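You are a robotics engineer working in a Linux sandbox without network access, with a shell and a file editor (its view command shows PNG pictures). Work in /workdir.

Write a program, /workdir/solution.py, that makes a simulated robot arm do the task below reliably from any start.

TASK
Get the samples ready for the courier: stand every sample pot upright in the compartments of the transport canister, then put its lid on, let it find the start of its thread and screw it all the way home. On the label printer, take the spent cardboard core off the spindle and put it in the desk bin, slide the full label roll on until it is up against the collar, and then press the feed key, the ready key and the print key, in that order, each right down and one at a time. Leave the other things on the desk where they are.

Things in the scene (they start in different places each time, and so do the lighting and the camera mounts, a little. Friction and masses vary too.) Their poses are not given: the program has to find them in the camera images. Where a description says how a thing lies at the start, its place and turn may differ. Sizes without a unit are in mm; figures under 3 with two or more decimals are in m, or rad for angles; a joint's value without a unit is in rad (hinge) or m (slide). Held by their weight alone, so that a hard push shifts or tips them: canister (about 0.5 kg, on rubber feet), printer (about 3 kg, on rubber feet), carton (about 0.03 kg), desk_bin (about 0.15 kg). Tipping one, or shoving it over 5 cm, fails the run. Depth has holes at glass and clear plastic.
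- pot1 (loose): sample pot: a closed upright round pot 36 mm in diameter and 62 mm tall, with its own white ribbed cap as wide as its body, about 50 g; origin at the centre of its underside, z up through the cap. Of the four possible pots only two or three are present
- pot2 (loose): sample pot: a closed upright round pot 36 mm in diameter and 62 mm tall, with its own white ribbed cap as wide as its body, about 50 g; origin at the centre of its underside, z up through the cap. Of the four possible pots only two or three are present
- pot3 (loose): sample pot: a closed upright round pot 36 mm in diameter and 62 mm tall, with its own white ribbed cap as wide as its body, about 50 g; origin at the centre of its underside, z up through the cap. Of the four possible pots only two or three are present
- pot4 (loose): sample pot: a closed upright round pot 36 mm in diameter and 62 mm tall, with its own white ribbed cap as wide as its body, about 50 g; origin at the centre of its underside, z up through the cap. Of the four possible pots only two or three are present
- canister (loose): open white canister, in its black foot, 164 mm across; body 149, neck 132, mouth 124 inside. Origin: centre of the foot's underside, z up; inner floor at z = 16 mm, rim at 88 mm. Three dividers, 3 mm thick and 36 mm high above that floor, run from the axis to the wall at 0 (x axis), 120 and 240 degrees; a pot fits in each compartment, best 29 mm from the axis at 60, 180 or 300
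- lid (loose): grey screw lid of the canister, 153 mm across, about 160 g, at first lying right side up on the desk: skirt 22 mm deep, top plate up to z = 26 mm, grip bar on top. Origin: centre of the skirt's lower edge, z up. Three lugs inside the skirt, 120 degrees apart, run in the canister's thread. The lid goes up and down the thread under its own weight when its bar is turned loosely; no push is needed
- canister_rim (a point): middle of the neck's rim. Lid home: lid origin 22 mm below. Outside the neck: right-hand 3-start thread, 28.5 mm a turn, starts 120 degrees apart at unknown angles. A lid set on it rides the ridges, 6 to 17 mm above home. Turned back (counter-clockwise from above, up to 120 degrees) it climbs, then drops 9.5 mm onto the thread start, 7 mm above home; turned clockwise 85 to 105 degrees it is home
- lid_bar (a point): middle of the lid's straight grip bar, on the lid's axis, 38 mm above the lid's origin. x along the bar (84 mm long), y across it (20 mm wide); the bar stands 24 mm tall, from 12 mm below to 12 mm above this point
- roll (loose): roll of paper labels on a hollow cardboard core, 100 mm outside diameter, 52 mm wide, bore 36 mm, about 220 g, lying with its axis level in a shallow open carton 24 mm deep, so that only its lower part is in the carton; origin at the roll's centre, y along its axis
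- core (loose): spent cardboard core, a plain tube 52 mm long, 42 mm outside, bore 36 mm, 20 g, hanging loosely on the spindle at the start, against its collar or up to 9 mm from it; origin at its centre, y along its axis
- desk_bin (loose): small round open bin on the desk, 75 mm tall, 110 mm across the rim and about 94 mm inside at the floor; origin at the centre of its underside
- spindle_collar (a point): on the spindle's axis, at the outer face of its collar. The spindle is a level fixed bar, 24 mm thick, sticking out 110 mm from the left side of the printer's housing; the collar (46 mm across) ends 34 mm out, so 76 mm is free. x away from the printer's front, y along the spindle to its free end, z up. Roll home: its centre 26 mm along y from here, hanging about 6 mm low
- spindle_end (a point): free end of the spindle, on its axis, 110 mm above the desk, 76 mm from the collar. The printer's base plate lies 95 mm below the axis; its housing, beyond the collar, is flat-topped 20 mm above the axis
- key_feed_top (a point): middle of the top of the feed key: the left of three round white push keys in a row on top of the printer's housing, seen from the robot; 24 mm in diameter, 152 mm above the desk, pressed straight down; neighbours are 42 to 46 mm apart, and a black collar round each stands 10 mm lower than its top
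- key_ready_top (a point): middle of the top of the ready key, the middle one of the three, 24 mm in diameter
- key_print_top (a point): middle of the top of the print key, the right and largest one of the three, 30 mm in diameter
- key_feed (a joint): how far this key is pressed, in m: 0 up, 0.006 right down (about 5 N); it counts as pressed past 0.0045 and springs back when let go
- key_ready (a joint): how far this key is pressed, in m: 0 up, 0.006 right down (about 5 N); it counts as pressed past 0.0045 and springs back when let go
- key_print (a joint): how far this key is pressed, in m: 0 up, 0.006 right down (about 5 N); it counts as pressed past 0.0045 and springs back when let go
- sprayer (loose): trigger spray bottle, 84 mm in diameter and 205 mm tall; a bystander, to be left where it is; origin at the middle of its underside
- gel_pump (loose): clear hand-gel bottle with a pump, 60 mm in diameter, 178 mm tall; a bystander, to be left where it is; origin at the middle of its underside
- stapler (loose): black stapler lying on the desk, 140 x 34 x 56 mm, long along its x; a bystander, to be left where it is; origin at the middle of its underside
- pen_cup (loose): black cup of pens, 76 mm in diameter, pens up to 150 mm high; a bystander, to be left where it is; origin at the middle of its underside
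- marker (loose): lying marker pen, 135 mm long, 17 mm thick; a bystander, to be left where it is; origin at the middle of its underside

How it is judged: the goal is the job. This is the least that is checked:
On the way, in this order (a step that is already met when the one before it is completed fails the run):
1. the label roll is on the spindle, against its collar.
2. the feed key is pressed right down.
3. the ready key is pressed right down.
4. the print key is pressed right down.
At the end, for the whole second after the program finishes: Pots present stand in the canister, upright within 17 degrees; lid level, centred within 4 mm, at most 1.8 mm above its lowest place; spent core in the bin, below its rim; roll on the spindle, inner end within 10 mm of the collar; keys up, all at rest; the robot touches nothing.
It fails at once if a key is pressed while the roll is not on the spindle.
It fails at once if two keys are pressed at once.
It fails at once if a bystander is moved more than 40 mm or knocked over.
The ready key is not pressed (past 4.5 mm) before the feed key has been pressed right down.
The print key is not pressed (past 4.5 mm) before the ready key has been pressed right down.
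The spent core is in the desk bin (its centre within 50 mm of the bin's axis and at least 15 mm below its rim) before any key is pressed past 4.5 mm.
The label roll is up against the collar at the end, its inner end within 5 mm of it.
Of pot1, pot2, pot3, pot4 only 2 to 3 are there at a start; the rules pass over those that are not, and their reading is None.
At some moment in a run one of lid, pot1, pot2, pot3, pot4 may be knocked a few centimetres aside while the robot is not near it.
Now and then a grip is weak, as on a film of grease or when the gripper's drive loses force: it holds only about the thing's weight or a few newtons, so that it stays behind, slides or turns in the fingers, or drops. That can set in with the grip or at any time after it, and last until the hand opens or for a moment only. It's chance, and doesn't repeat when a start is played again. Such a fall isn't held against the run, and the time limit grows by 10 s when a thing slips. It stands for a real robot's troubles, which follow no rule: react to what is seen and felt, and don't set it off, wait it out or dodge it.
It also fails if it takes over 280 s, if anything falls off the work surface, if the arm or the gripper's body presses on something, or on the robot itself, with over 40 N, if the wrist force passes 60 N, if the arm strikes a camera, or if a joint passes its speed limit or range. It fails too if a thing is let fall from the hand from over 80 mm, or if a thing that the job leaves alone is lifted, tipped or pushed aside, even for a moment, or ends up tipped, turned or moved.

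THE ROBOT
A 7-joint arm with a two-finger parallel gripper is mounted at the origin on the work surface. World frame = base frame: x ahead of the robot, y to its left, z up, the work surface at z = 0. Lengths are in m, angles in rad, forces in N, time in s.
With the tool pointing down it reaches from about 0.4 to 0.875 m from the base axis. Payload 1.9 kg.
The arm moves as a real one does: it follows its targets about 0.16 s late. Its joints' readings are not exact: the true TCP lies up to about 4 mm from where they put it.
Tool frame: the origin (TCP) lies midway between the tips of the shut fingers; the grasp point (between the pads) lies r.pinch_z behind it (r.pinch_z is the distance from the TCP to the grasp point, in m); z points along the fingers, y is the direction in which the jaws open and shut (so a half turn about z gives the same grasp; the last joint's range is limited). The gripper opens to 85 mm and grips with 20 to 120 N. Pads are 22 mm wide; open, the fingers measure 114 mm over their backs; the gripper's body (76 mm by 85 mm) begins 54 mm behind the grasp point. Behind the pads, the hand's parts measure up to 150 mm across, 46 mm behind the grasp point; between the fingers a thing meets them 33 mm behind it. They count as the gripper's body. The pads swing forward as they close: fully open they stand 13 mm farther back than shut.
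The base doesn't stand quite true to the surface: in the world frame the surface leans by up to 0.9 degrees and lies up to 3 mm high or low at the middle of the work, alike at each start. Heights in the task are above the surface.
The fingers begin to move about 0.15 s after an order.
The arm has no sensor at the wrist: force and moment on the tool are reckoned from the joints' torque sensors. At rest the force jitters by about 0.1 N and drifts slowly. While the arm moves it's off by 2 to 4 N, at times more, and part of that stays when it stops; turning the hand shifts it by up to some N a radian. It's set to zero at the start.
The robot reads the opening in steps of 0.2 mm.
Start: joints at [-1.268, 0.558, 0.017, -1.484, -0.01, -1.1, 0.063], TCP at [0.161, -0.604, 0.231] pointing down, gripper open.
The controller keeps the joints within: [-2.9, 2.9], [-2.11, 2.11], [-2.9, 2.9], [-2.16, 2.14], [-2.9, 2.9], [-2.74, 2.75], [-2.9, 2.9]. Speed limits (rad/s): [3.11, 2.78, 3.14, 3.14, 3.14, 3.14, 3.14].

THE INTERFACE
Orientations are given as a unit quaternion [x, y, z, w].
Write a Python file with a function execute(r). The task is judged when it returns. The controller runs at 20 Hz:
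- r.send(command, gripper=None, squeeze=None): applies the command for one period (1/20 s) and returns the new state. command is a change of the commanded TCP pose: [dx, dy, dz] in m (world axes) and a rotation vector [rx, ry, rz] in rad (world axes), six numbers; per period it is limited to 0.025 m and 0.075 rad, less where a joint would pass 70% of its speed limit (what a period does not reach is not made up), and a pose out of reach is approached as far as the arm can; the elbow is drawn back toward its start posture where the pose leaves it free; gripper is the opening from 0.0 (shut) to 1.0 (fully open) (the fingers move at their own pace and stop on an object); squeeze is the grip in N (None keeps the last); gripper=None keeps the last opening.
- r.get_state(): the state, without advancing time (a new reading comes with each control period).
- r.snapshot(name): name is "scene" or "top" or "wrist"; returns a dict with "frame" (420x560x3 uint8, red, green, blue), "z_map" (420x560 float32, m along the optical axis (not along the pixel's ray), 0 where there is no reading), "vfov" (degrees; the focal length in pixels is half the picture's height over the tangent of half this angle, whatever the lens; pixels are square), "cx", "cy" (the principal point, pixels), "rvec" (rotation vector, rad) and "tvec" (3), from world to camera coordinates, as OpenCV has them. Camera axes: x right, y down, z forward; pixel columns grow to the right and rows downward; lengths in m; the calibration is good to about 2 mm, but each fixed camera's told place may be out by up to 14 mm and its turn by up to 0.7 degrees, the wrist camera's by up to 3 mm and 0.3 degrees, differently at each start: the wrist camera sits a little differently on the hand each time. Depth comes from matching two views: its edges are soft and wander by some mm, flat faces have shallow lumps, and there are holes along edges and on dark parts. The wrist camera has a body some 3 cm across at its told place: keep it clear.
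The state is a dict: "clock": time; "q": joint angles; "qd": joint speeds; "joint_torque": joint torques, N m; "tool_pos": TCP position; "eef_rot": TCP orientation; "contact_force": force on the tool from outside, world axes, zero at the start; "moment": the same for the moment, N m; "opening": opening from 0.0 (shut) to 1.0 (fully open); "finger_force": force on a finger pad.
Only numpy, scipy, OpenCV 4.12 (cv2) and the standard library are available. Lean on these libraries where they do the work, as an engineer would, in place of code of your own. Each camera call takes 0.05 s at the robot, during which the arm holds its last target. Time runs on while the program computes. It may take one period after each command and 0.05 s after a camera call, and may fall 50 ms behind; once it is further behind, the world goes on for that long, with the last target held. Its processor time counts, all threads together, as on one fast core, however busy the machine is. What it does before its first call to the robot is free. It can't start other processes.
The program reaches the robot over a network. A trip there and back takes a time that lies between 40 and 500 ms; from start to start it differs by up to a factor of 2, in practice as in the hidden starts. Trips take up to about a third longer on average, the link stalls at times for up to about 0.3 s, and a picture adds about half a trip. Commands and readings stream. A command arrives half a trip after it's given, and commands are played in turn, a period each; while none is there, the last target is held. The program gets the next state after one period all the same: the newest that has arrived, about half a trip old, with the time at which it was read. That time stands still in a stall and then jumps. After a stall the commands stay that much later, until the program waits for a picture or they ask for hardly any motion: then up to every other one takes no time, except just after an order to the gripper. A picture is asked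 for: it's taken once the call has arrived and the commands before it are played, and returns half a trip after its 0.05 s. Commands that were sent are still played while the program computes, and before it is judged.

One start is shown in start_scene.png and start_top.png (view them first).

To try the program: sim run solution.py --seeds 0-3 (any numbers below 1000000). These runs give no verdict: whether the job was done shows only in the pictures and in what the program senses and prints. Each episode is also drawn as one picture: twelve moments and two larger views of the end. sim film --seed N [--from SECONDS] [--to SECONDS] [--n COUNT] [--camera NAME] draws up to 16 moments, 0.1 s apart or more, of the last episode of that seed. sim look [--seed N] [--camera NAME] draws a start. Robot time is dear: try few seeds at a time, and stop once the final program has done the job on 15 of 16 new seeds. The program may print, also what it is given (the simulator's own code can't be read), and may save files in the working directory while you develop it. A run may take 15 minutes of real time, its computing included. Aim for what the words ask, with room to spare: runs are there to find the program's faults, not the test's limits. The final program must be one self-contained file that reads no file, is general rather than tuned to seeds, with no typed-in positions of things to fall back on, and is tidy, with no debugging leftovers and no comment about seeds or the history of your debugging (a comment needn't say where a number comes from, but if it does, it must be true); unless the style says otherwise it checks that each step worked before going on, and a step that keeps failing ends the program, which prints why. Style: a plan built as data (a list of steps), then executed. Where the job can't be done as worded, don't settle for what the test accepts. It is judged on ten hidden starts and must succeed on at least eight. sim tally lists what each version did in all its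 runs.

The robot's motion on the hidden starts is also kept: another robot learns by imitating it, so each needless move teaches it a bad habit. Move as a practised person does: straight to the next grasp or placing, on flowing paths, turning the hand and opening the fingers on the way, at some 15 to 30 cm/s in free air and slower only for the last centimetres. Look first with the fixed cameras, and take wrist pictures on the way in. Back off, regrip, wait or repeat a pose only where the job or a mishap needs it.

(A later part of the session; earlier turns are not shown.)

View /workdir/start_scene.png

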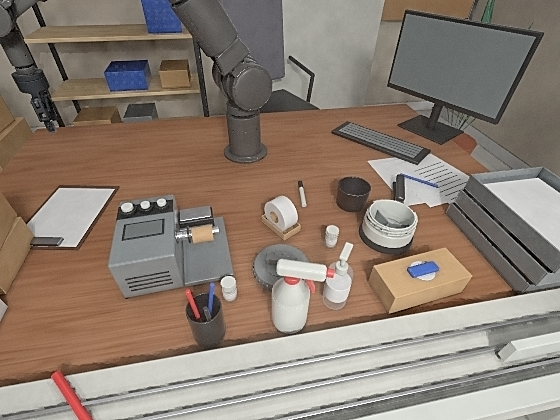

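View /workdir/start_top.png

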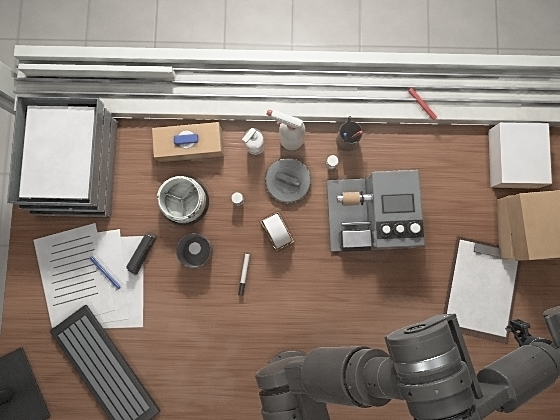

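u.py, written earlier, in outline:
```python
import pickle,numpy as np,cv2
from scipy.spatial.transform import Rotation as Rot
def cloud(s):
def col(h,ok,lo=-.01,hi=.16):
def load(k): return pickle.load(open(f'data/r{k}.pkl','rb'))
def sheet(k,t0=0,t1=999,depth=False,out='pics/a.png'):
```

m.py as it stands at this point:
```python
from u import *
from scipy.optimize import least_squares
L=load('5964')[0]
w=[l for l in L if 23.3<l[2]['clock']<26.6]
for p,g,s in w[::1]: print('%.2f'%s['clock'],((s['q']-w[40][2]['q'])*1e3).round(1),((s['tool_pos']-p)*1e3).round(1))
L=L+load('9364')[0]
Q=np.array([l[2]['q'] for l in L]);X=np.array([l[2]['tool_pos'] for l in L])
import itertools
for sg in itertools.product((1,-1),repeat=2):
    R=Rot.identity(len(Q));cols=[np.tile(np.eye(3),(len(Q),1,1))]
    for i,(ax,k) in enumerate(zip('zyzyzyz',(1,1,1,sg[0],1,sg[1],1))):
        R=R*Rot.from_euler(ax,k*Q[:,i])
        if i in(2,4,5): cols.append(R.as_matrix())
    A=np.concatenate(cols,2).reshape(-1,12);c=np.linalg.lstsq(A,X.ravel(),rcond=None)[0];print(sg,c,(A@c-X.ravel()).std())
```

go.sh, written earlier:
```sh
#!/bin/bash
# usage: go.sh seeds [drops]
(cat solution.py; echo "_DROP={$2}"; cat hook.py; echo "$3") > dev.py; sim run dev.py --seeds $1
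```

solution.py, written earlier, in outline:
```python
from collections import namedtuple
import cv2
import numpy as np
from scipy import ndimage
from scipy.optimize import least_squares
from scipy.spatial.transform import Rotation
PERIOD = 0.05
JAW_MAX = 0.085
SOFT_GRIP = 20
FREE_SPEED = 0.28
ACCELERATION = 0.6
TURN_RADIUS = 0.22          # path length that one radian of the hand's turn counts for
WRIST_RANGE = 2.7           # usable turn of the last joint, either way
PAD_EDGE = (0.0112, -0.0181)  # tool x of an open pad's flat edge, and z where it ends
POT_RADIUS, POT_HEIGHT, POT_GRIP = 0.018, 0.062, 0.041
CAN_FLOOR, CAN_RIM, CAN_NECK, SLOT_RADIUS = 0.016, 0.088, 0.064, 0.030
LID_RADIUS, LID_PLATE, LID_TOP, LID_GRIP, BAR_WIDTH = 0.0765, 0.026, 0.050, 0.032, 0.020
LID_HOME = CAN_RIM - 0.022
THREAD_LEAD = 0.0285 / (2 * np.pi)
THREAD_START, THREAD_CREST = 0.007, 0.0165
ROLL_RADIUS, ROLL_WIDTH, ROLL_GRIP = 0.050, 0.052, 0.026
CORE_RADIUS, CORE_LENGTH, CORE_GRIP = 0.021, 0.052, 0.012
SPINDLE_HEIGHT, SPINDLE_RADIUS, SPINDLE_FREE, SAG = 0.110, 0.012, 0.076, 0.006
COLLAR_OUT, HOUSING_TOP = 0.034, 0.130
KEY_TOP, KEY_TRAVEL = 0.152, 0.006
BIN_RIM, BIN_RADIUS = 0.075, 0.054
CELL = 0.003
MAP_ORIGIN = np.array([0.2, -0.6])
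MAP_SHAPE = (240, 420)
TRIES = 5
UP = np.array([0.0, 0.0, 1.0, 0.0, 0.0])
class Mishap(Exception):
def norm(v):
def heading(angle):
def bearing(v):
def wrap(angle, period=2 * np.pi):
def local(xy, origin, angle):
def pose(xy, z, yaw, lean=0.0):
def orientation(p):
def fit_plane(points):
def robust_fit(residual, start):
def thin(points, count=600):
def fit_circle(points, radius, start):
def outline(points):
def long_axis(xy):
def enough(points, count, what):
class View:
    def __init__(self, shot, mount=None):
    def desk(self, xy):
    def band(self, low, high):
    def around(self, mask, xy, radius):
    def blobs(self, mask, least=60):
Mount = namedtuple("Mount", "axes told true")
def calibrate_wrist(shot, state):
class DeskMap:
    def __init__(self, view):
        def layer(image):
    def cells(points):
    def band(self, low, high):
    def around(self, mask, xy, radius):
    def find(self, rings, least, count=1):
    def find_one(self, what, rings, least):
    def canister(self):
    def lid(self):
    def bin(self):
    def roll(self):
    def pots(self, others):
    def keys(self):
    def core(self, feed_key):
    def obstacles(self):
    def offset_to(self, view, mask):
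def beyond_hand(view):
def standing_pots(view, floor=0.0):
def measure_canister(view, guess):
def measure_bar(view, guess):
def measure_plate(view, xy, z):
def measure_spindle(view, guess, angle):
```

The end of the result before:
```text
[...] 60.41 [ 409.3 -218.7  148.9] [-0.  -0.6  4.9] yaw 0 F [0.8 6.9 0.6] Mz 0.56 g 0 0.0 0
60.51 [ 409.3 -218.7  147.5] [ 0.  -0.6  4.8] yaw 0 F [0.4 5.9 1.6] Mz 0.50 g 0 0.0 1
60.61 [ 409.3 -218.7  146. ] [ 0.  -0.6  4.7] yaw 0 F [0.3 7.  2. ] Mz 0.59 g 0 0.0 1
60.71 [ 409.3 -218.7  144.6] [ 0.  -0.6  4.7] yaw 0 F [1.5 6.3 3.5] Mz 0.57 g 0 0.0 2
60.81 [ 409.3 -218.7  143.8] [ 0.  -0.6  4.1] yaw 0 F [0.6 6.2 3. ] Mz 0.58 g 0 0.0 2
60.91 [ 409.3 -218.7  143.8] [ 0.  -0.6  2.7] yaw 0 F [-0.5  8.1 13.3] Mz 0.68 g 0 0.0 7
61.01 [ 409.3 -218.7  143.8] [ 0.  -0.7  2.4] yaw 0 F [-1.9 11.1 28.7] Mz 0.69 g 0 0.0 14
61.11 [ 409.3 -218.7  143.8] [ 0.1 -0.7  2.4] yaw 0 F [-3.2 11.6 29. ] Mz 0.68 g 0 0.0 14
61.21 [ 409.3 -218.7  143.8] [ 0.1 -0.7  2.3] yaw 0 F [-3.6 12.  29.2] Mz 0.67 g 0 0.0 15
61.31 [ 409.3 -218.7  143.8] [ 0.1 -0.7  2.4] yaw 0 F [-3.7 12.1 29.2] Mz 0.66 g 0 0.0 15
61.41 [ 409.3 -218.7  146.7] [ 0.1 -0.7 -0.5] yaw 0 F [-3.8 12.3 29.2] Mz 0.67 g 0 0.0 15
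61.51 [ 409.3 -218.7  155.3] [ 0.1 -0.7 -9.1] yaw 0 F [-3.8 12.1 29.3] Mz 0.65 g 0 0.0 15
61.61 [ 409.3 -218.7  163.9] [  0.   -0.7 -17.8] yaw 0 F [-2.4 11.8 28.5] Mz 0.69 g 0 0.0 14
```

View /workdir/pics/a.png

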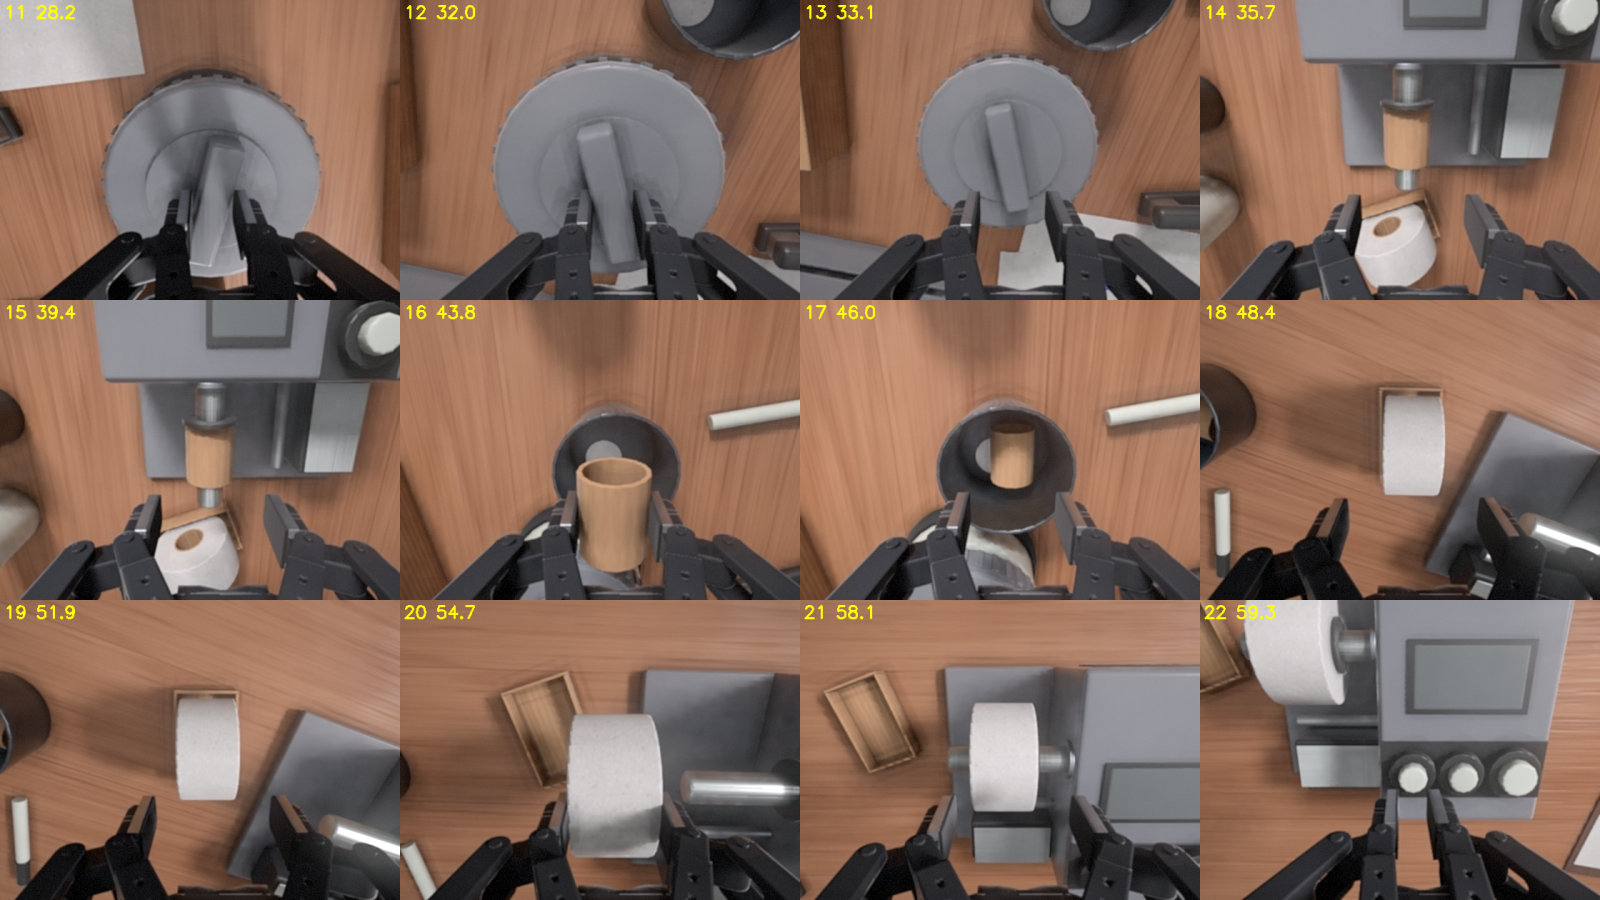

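```bash
cd /workdir; cat >> u.py <<'E'
def views(k):
    import solution as S
    sh=load(k)[1];m=S.calibrate_wrist(sh[1][1],sh[1][2])
    return m,[S.View(s,m if n=='wrist' else None) for n,s,st in sh]
E
cat > m.py <<'E'
from u import *
from solution import *
for k,c in(('5964',(.6613,-.0252)),('9364',(.5081,.4221))):
    m,V=views(k);c=np.array(c);print(m.true-m.told)
    for i in (3,4,6,7):
        v=V[i];xy,a=measure_canister(v,c);print(i,xy,a,v.desk(c),v.plane[:2],np.median(v.around(v.band(.085,.095),c,.07)[:,2]),np.median(v.around(v.band(.012,.02),c,.05)[:,2]))
    v=V[8];b,a=measure_bar(v,c);print('desk lid',measure_plate(v,b[:2],.026)[0]-v.desk(b),b[2]-v.desk(b))
    for i in range(9,14):
        v=V[i];z,s=measure_plate(v,c,.1 if i>9 else .13)
        p=v.around(v.valid&(abs(v.points[...,2]-z-.024)<.002)&(v.in_tool[...,0]>.016),c,.05)
        print(i,'desk %.4f rise %.4f'%(v.desk(c),z-v.desk(c)-.092),v.plane[:2],s,'bar',np.degrees(outline(p)[3]),'hand',np.degrees(bearing(v.tool_axes[:,0])))
E
python3 m.py
```

```text
[ 0.0004 -0.001  -0.0007]
3 [ 0.6619 -0.0236] 1.1519173063162575 0.0009268977671564652 [ 0.004  -0.0011] 0.08831108 0.017793998
4 [ 0.6621 -0.024 ] 1.1431906600562858 0.00082911414869844 [ 0.004  -0.0009] 0.088213086 0.017721582
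6 [ 0.6615 -0.0253] 1.1519173063162575 0.000983067892835165 [ 0.0057 -0.006 ] 0.08818971 0.017972417
7 [ 0.6613 -0.0252] 1.1519173063162575 0.0008902430749350536 [ 0.0057 -0.0057] 0.08809314 0.017889747
desk lid 0.025879089791262123 0.04961236139813821
9 desk 0.0009 rise 0.0510 [0.0026 0.0006] [0.0062 0.0109] bar 144.6947364807129 hand -35.25688991828326
10 desk 0.0008 rise 0.0115 [0.0026 0.0003] [0.0025 0.0001] bar 146.51947784423828 hand -33.670998127374624
11 desk 0.0008 rise 0.0086 [-0.0035 -0.0022] [-0.0066  0.0022] bar 49.09627914428711 hand 59.891426548964745
12 desk 0.0007 rise 0.0014 [ 0.0057 -0.0055] [ 0.0055 -0.0047] bar 87.97554016113281 hand -104.51386874335203
13 desk 0.0009 rise 0.0001 [ 0.0057 -0.0055] [ 0.0064 -0.0046] bar 85.49608612060547 hand -106.56965485773729
[ 0.0004  0.002  -0.0014]
3 [0.5074 0.4215] 0.7243116395776468 -0.0027506951542302298 [ 0.0006 -0.0003] 0.084875315 0.014078039
4 [0.5073 0.4215] 0.7243116395776468 -0.00273767309531133 [ 0.0006 -0.0006] 0.08496058 0.014156893
6 [0.5082 0.422 ] 0.7330382858376184 -0.0025146657397744636 [-0.0022 -0.0008] 0.08483274 0.014220292
7 [0.5081 0.4221] 0.7243116395776468 -0.002593939501311036 [-0.0017 -0.0013] 0.08487466 0.014274874
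desk lid 0.026032946470177797 0.049984684786754476
9 desk -0.0022 rise 0.0434 [-0.0066 -0.0022] [-0.0042 -0.0052] bar 7.429648876190186 hand 7.439489902759274
10 desk -0.0022 rise 0.0122 [-0.0069 -0.0026] [-0.0024 -0.003 ] bar 7.79005765914917 hand 8.213243530393873
11 desk -0.0026 rise 0.0081 [-0.0028 -0.0027] [-0.001  -0.0042] bar 73.75208282470703 hand 86.4033235965902
12 desk -0.0027 rise 0.0047 [ 0.0022 -0.003 ] [ 0.0014 -0.0045] bar 118.59720611572264 hand -74.09695192056076
13 desk -0.0027 rise 0.0028 [ 0.0014 -0.0015] [ 0.0028 -0.0048] bar 115.10669136047365 hand -76.21487048496414
```

```bash
cd /workdir; cat > m.py <<'E'
from u import *
from solution import *
m,V=views('9364');c=np.array((.5081,.4221))
for i in (10,11,12,13,16,17):
    v=V[i];p=v.around(v.band(.088,.11)&(v.in_tool[...,2]>.002),c,.085);r=norm(p[:,:2]-c);q=p[(r>.05)&(r<.068)]
    print(i,len(q),np.median(q[:,2])-v.desk(c)-.092,outline(p))
print(outline(V[13].around(V[13].band(.113,.125),c,.06)))
trace('9364',31.7,33.2)
E
python3 m.py; sim film --seed 1 --from 28 --to 35 --n 12 --camera wrist
```

```text
10 21653 0.012165561716108497 (array([0.508 , 0.4209]), 0.15966778564453124, 0.15046575927734376, np.float64(1.1528466163786406))
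11 19938 0.008048341262969258 (array([0.5088, 0.4255]), 0.1566698303222656, 0.151694091796875, np.float64(0.6068521873304021))
12 19935 0.004652554833326661 (array([0.5093, 0.4105]), 0.15452235412597656, 0.15003778076171875, np.float64(0.8585679817151574))
13 13728 0.0028484105780975932 (array([0.5112, 0.4111]), 0.15423300170898438, 0.14857283020019532, np.float64(0.9263482943558458))
16 392 0.0030652605529400273 (array([0.5058, 0.3575]), 0.10736940002441406, 0.03297763061523438, np.float64(0.1317413110606886))
17 100 0.003134066261453433 (array([0.5059, 0.3523]), 0.09744231414794922, 0.024334636688232422, np.float64(0.06139581669090061))
(array([0.5109, 0.4213]), 0.096906005859375, 0.08332365417480468, np.float64(2.389945063582055))
31.73 [508.1 422.2  99. ] [-1.1 -5.8  1.5] yaw -71 F [-0.2  2.1 -5. ] Mz 0.07 g 25 25.1 3
31.77 [508.1 422.2  98.9] [-1.1 -5.8  1.5] yaw -72 F [-0.7  1.9 -6.2] Mz 0.02 g 25 25.1 3
32.02 [508.1 422.2  98.9] [-1.7 -5.   1.2] yaw -76 F [ 2.7  0.7 -1.6] Mz 0.14 g 40 25.1 2
32.07 [508.1 422.2  98.9] [-2.1 -3.3  1.2] yaw -76 F [ 0.  -0.1  0.4] Mz 0.07 g 40 25.1 0
32.12 [508.1 422.2  98.9] [-2.2 -1.5  1.3] yaw -76 F [ 0.3  0.7 -1. ] Mz 0.04 g 40 25.1 0
32.17 [508.1 422.2  98.9] [-2.1 -0.6  1.3] yaw -76 F [-0.7  0.7  0.1] Mz -0.03 g 40 25.1 0
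32.22 [508.1 422.2  98.9] [-2.2 -0.3  0.9] yaw -76 F [-0.5  0.2 -0. ] Mz -0.04 g 40 25.5 0
32.27 [508.1 422.2  98.9] [-2.1 -0.3  0.4] yaw -76 F [-0.2 -0.4  0.6] Mz -0.00 g 40 32.2 0
32.32 [508.1 422.2  98.9] [-1.9 -0.2 -0.3] yaw -76 F [-0.5  0.3  0.7] Mz -0.02 g 40 39.1 0
32.37 [508.1 422.2  99.7] [-1.2  0.1 -1.5] yaw -76 F [-0.2  1.   0.4] Mz -0.03 g 40 40.0 0
32.42 [508.1 422.2 101.8] [-0.4  0.5 -3.5] yaw -76 F [-0.7  1.6  0.9] Mz -0.06 g 40 40.0 0
32.47 [508.1 422.2 105.3] [ 0.5  1.  -6.3] yaw -76 F [-0.6  1.1  1.4] Mz -0.05 g 40 40.0 0
32.52 [508.1 422.2 110.3] [  1.4   1.5 -10.3] yaw -76 F [-1.3  1.3  0.9] Mz -0.11 g 40 40.0 0
32.57 [508.1 422.2 116.7] [  2.    2.  -15.3] yaw -76 F [-1.2  0.6 -0.8] Mz -0.11 g 40 40.0 0
32.62 [508.1 422.2 124.5] [  2.8   2.4 -21.3] yaw -76 F [-1.4  0.5  0.8] Mz -0.11 g 40 40.0 0
32.67 [508.1 422.2 133.4] [  3.2   2.6 -27.8] yaw -76 F [ 0.6  1.4 -0.4] Mz 0.02 g 40 40.0 0
32.72 [508.1 422.2 141.2] [  2.6   1.8 -32.3] yaw -76 F [-0.5  1.   1.5] Mz -0.04 g 40 40.0 0
32.77 [508.1 422.2 147.6] [  1.4   0.7 -34.1] yaw -76 F [-0.4  1.6 -1.1] Mz -0.03 g 40 40.0 0
32.82 [508.1 422.2 152.6] [  0.   -0.5 -33.5] yaw -76 F [ 0.9  2.8 -2.7] Mz 0.05 g 40 40.0 0
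32.87 [508.1 422.2 156.1] [ -1.5  -2.1 -30.7] yaw -76 F [1.  0.2 0.4] Mz 0.08 g 40 40.0 0
32.92 [508.1 422.2 158.2] [ -2.7  -3.2 -25.9] yaw -76 F [ 1.7  0.9 -1.5] Mz 0.18 g 40 40.0 0
32.97 [508.1 422.2 158.9] [ -2.4  -3.1 -19.4] yaw -76 F [0.3 1.5 1.6] Mz 0.03 g 40 40.0 0
33.20 [508.1 421.3 159. ] [-0.4  0.3 -0.5] yaw -76 F [-0.2  0.9  0.7] Mz -0.02 g 40 40.0 0
picture: /workdir/pics/part_0_1.png
```

```bash
cd /workdir; ./go.sh 2,3,5,7 "1:1.2,2:0.9,3:1.3,4:1.6,5:1.1" '
def carry_out(step,job):
    if "key" in step.name: return
    try: step.action(*step.arguments)
    except Mishap as m:
        print(step.name,m);a=job.arm;a.move(pose(a.pose,.22,a.pose[3]),jaw=.085);a.look();a.wait(1.5);a.look()
' | grep -v "test drop"
```

```text
seed 2: stopped at 7.37 s: the force at the wrist passed 60 N (7.37 s, 0.15 s of it while the program computed)
  peaks (forces smoothed over 0.04 s; joint_speed as a share of its limit): {'wrist_N': 60.31, 'joint_speed': 0.17}
  printed:
    stand pot 1 in the canister it slipped out of the fingers
    rec 9502
seed 3: ran (40.86 s, 0.14 s of it while the program computed)
  peaks (forces smoothed over 0.04 s; joint_speed as a share of its limit): {'wrist_N': 27.43, 'joint_speed': 0.26}
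  printed:
    stand pot 1 in the canister it slipped out of the fingers
    stand pot 2 in the canister it slipped out of the fingers
    screw the lid on it slipped out of the fingers
    collar [ 0.6354 -0.2679  0.1103] 1.5399655577508375 0.0003542919573956958
    put the spent core in the bin the hand met something
    slide the roll onto the spindle it slipped out of the fingers
    The job is done.
    rec 6831
seed 5: ran (41.36 s, 0.17 s of it while the program computed)
  peaks (forces smoothed over 0.04 s; joint_speed as a share of its limit): {'wrist_N': 33.2, 'joint_speed': 0.33}
  printed:
    stand pot 1 in the canister it slipped out of the fingers
    stand pot 2 in the canister it slipped out of the fingers
    screw the lid on it slipped out of the fingers
    collar [ 0.5922 -0.2151  0.1113] 1.6165499951957663 0.001292830377377648
    put the spent core in the bin the hand met something
    slide the roll onto the spindle the hand met something
    The job is done.
    rec 4387
seed 7: ran (47.4 s, 0.16 s of it while the program computed)
  peaks (forces smoothed over 0.04 s; joint_speed as a share of its limit): {'wrist_N': 40.89, 'joint_speed': 0.3}
  printed:
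    stand pot 1 in the canister it slipped out of the fingers
    stand pot 2 in the canister it slipped out of the fingers
    stand pot 3 in the canister it slipped out of the fingers
    screw the lid on it slipped out of the fingers
    collar [ 0.5206 -0.2257  0.1098] 1.5718711548737174 -0.0003166804455408291
    put the spent core in the bin the hand met something
    slide the roll onto the spindle cannot see the roll
    The job is done.
    rec 7044
seed 2 drawn, picture: /workdir/pics/film_25_2.png
seed 3 drawn, picture: /workdir/pics/film_25_3.png
seed 5 drawn, picture: /workdir/pics/film_25_5.png
seed 7 drawn, picture: /workdir/pics/film_25_7.png
4 run
```

```bash
cd /workdir; python3 -c "
from u import *
sheet('6831',5,70);sheet('7044',5,70,out='pics/b.png');trace('9502',5.6,7.5,2)"
```

View /workdir/pics/a.png

View /workdir/pics/b.png

View /workdir/pics/film_25_2.png

```text
5.64 [622.3 -69.9 122.9] [ -7.5 -21.8 -31.2] yaw -80 F [-0.1 -0.4 -0. ] Mz 0.01 g 0 34.5 40
5.74 [626.5 -49.3 132.8] [ -9.4 -37.2 -26.3] yaw -80 F [ 0.2 -2.7 -0.4] Mz 0.17 g 0 34.5 40
5.84 [631.4 -25.4 140. ] [-11.4 -50.5 -22.1] yaw -81 F [-0.7 -2.8 -0.7] Mz 0.16 g 0 34.5 40
5.94 [635.4  -6.3 144.5] [-11.6 -52.5 -16.8] yaw -82 F [ 0.5 -1.1 -0.1] Mz 0.06 g 0 34.5 40
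6.04 [638.2   7.3 147.7] [ -9.8 -44.6 -11.6] yaw -83 F [-0.5 -0.6 -1.5] Mz 0.06 g 0 34.5 40
6.14 [639.8  15.5 149.6] [ -7.3 -32.   -7.6] yaw -84 F [ 1.2 -1.8 -0.6] Mz 0.18 g 0 34.5 40
6.24 [640.4  18.2 150.2] [ -4.7 -18.2  -4.2] yaw -84 F [ 2.1 -2.1 -1.6] Mz 0.20 g 41 34.5 40
6.53 [640.2  18.  147.4] [-0.1 -0.8  4.2] yaw -85 F [-2.4 -2.3 -1.2] Mz 0.20 g 41 41.4 0
6.62 [639.6  17.6 139.1] [ 0.7 -0.4 12.7] yaw -85 F [-2.3 -1.9 -0.9] Mz 0.14 g 41 41.4 0
6.72 [638.8  17.1 125.6] [ 1.4 -0.1 26.1] yaw -86 F [-2.  -1.3 -0.9] Mz 0.11 g 0 41.4 0
6.83 [638.6  17.  111. ] [ 5.5 -0.3 36.9] yaw -86 F [ 0.2 -1.8  2.5] Mz 0.10 g 0 41.4 0
6.92 [638.6  17.   96.4] [ 5.4 -0.  39.4] yaw -87 F [-0.2 -1.3  0.1] Mz 0.12 g 0 40.0 0
7.03 [638.6  17.   82.1] [ 2.5 -0.2 37. ] yaw -87 F [-0.3 -1.8  0.6] Mz 0.15 g 0 25.5 0
7.12 [638.6  17.   71.9] [ 1.2 -0.2 31.4] yaw -87 F [-0.5 -0.2  1. ] Mz 0.02 g 0 10.6 0
7.22 [638.6  17.   66.2] [ 0.5 -0.4 22.6] yaw -87 F [-1.1 -1.5 -0.4] Mz 0.12 g 0 0.0 0
```

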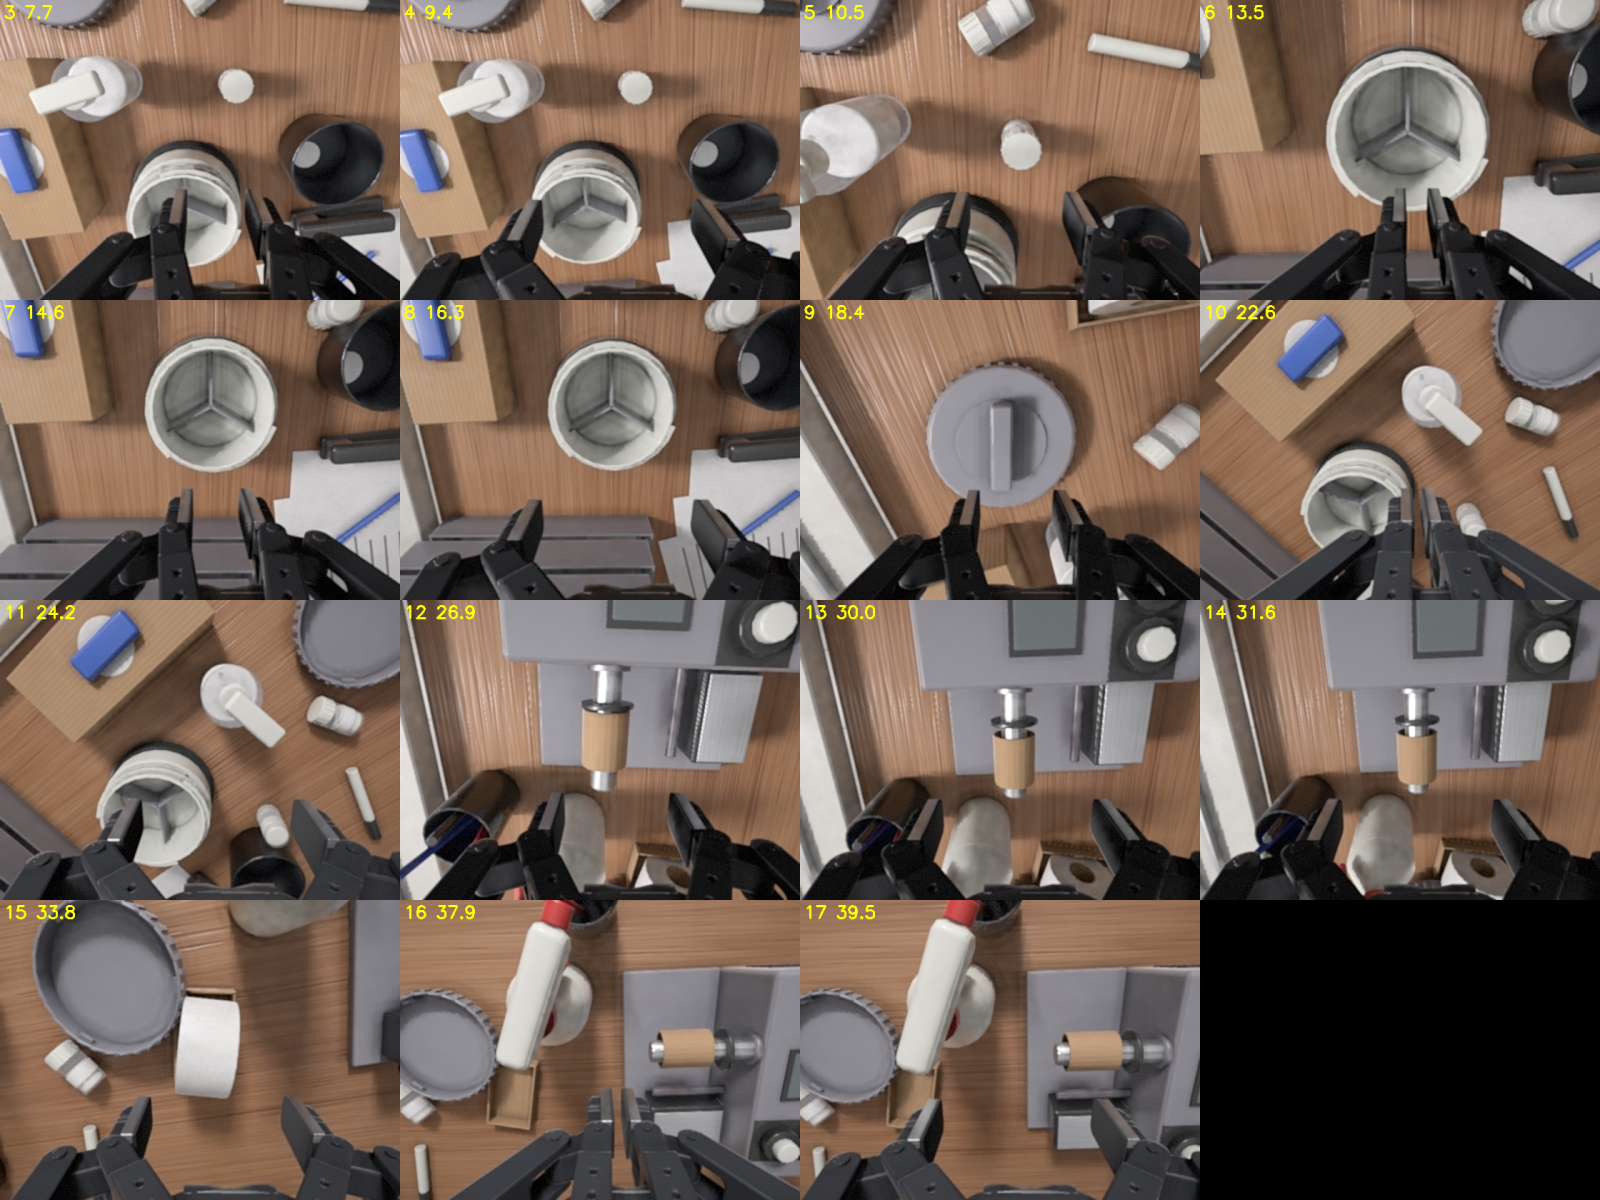

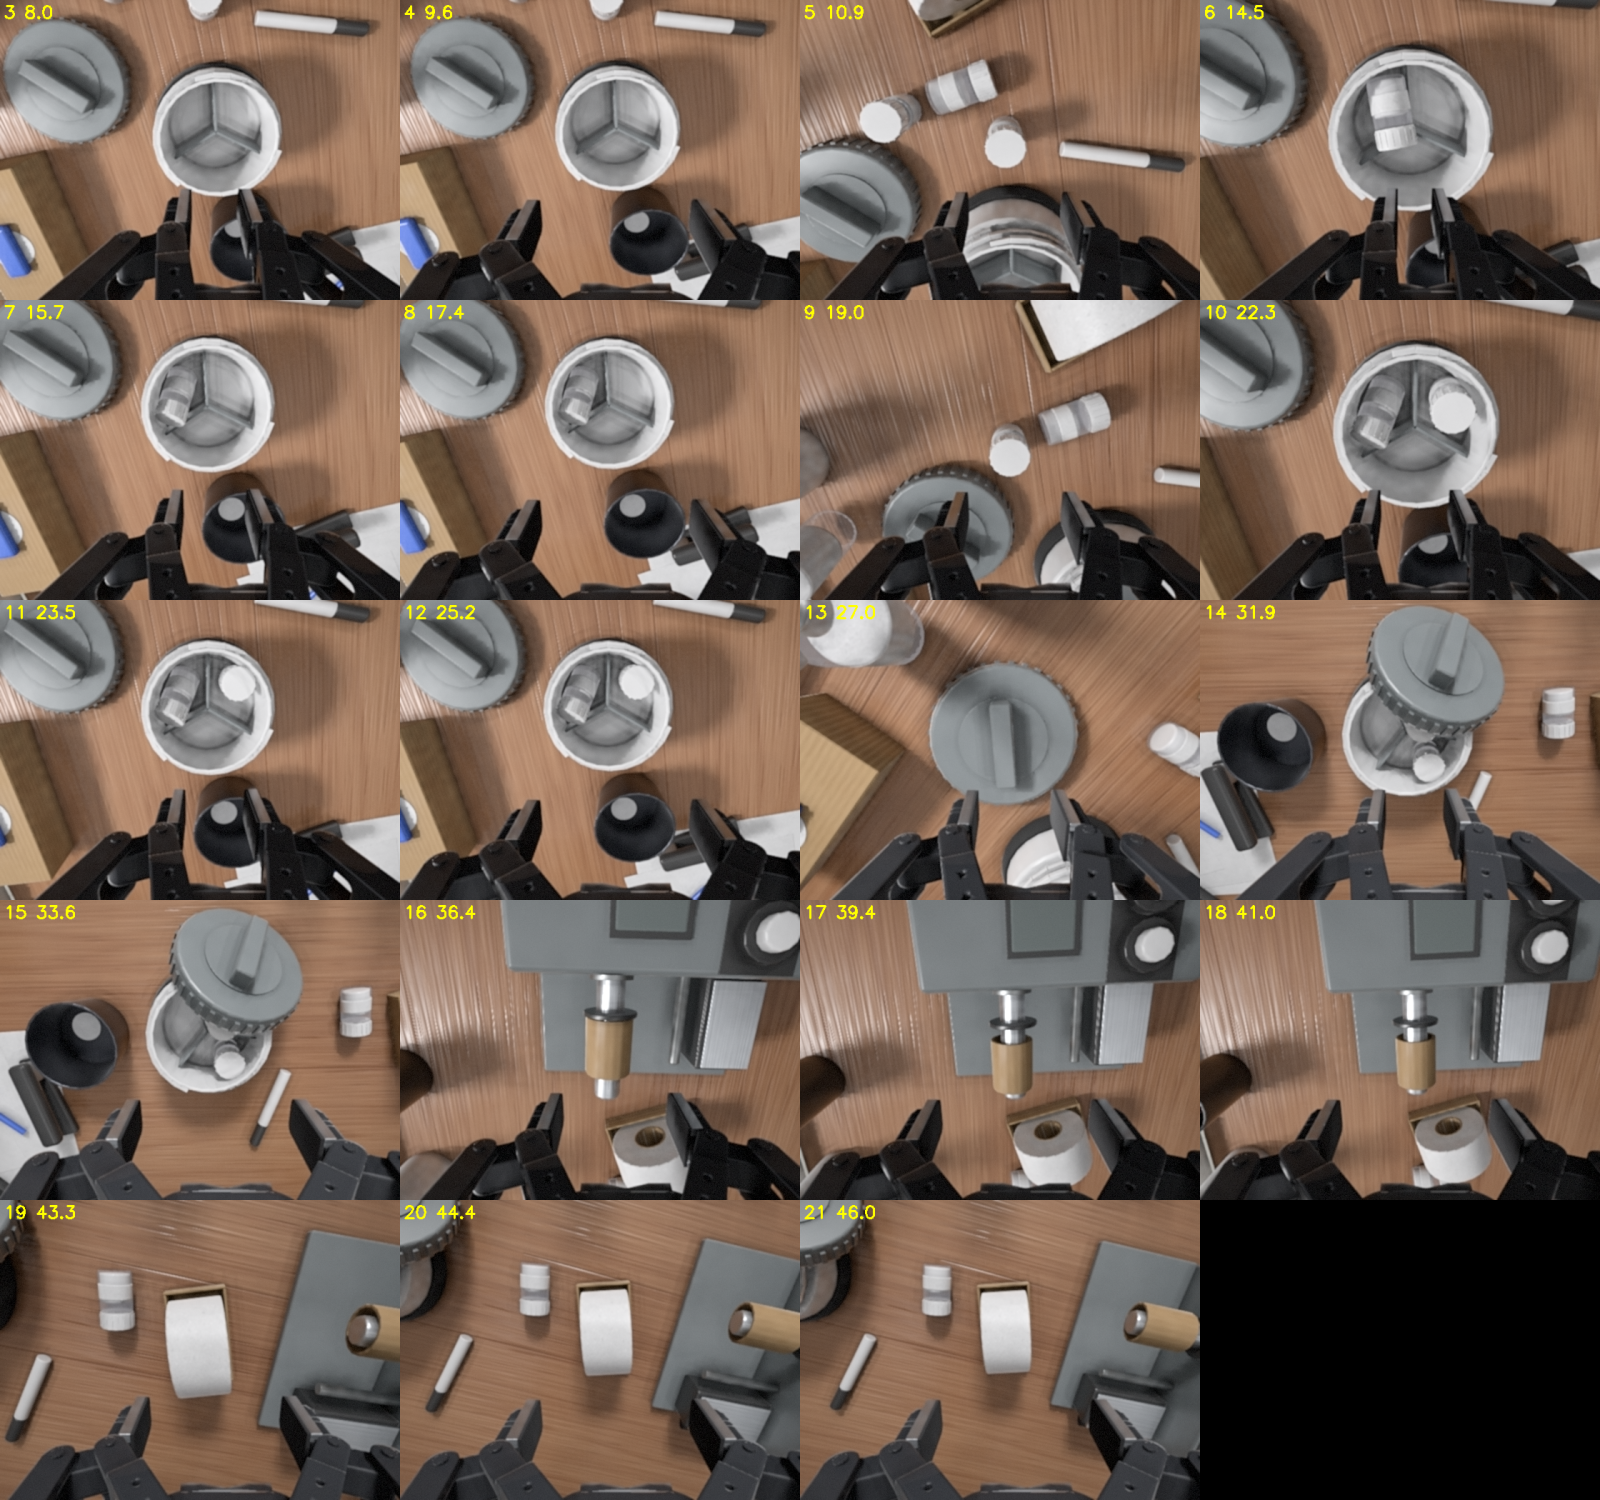

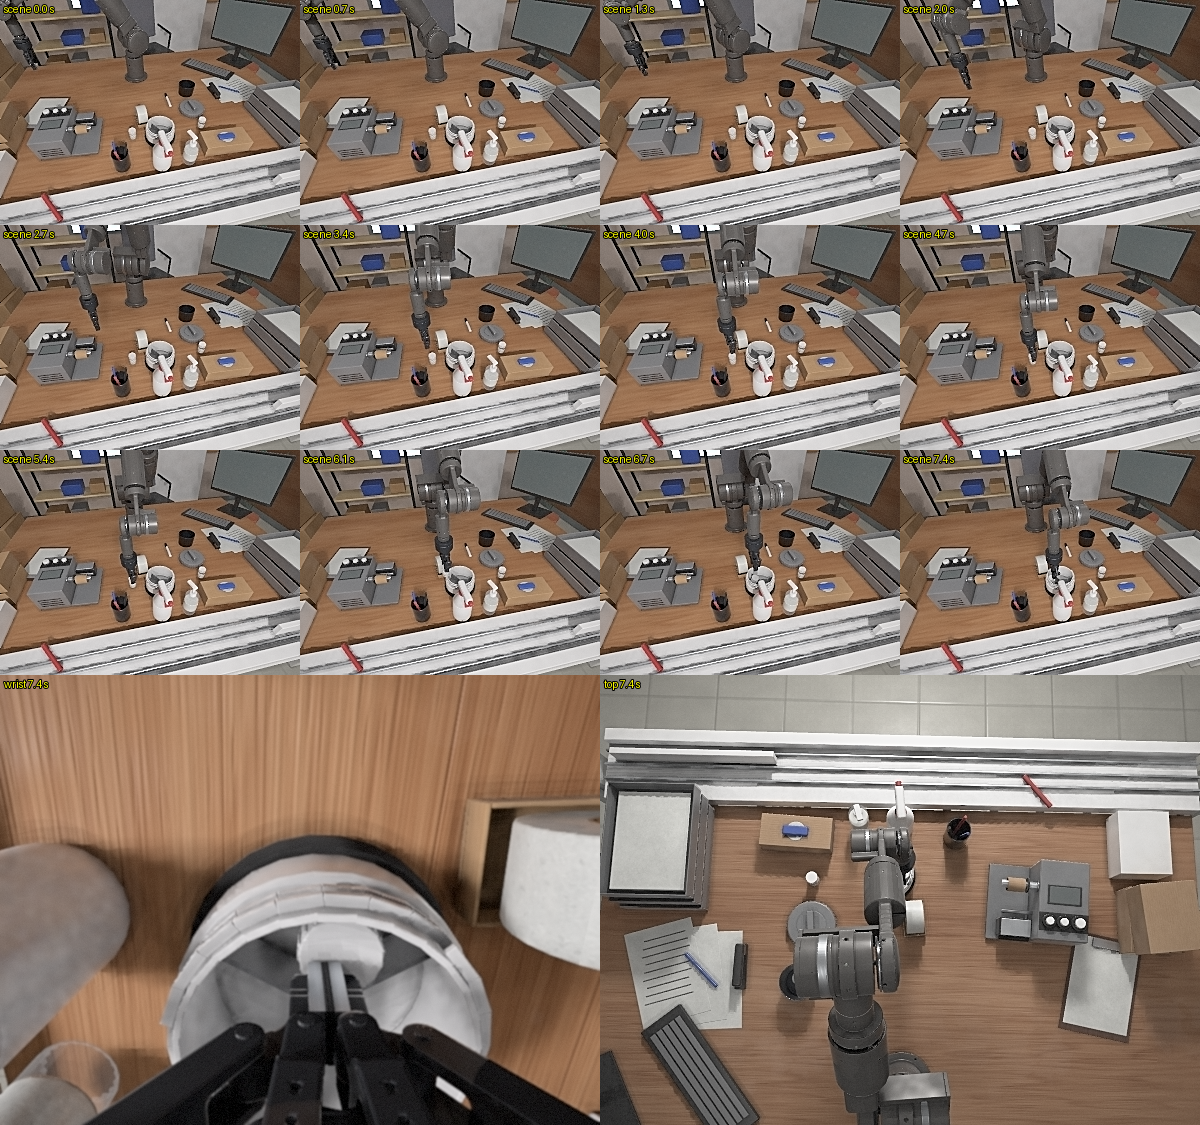

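```bash
cd /workdir; cat > m.py <<'E'
from u import *
ims=[]
for k,i,(u,v) in (('7044',9,(380,165)),('7044',5,(230,125)),('7044',10,(290,160)),('7044',19,(200,160)),('6831',11,(380,310)),('7044',15,(310,130))):
    s=load(k)[1][i][1];sl=np.s_[v-100:v+100,u-120:u+120]
    ims.append(np.hstack([s['frame'][...,::-1][sl],col(cloud(s)[...,2],s['z_map']>0,0,.12)[sl]]))
cv2.imwrite('pics/a.png',cv2.resize(np.vstack([np.hstack(ims[i:i+2]) for i in (0,2,4)]),None,fx=1.7,fy=1.7))
E
python3 m.py
```

View /workdir/pics/a.png

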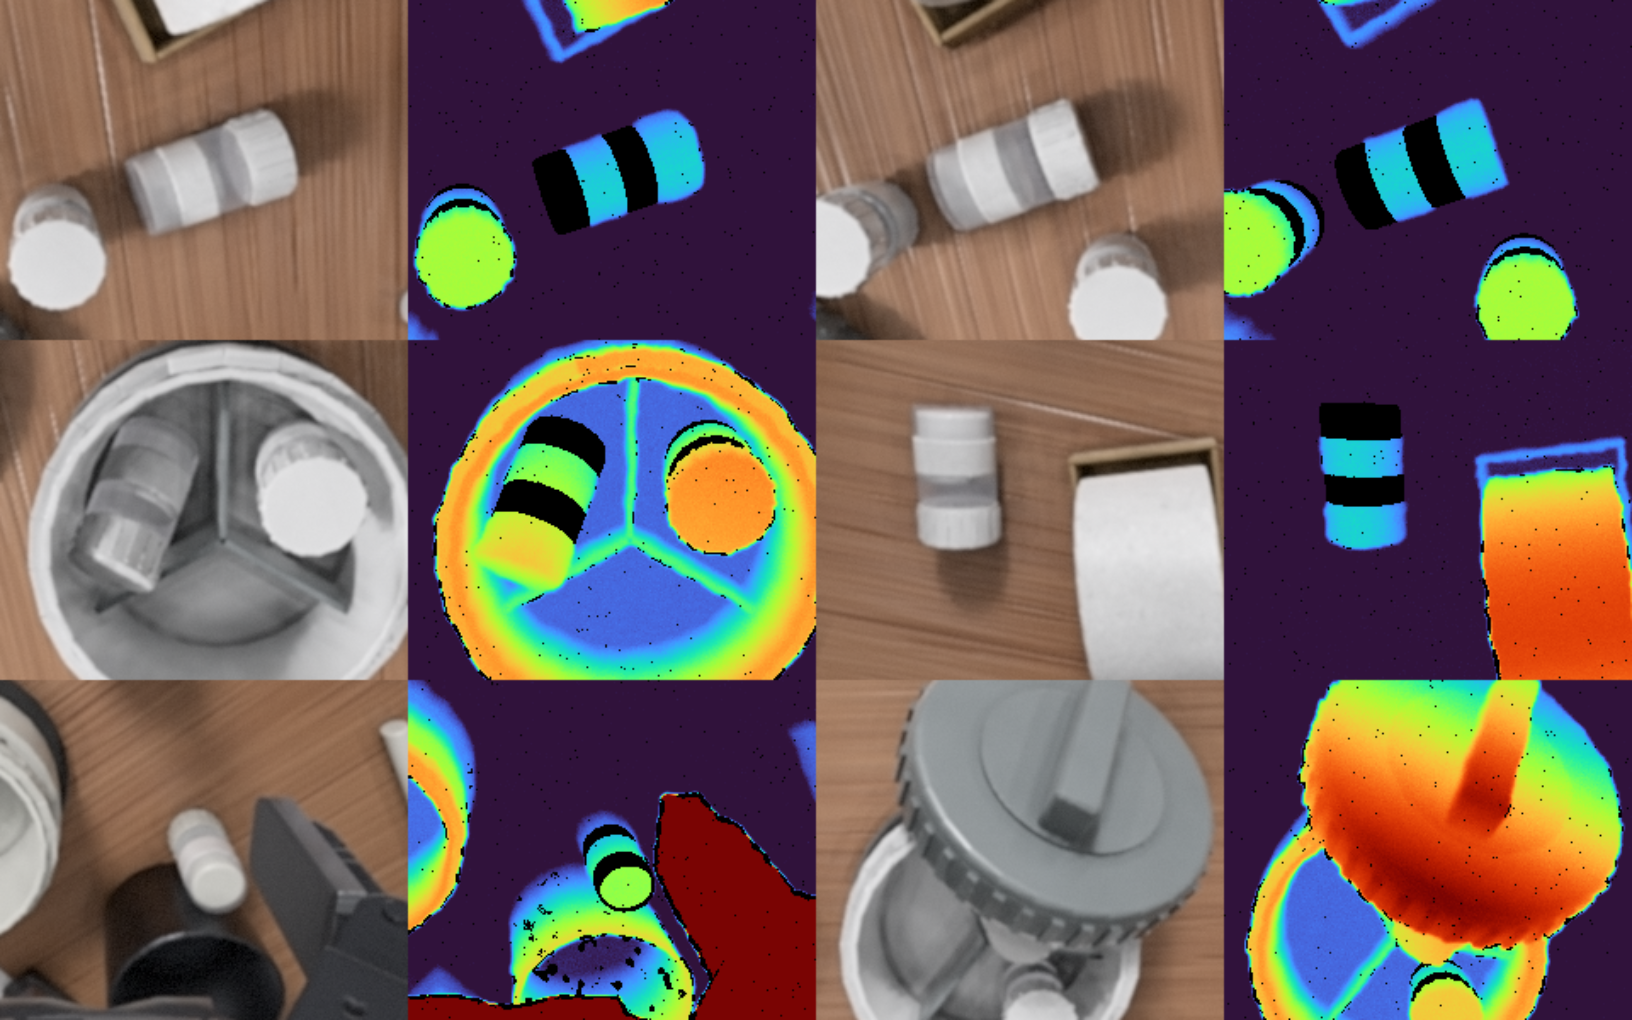

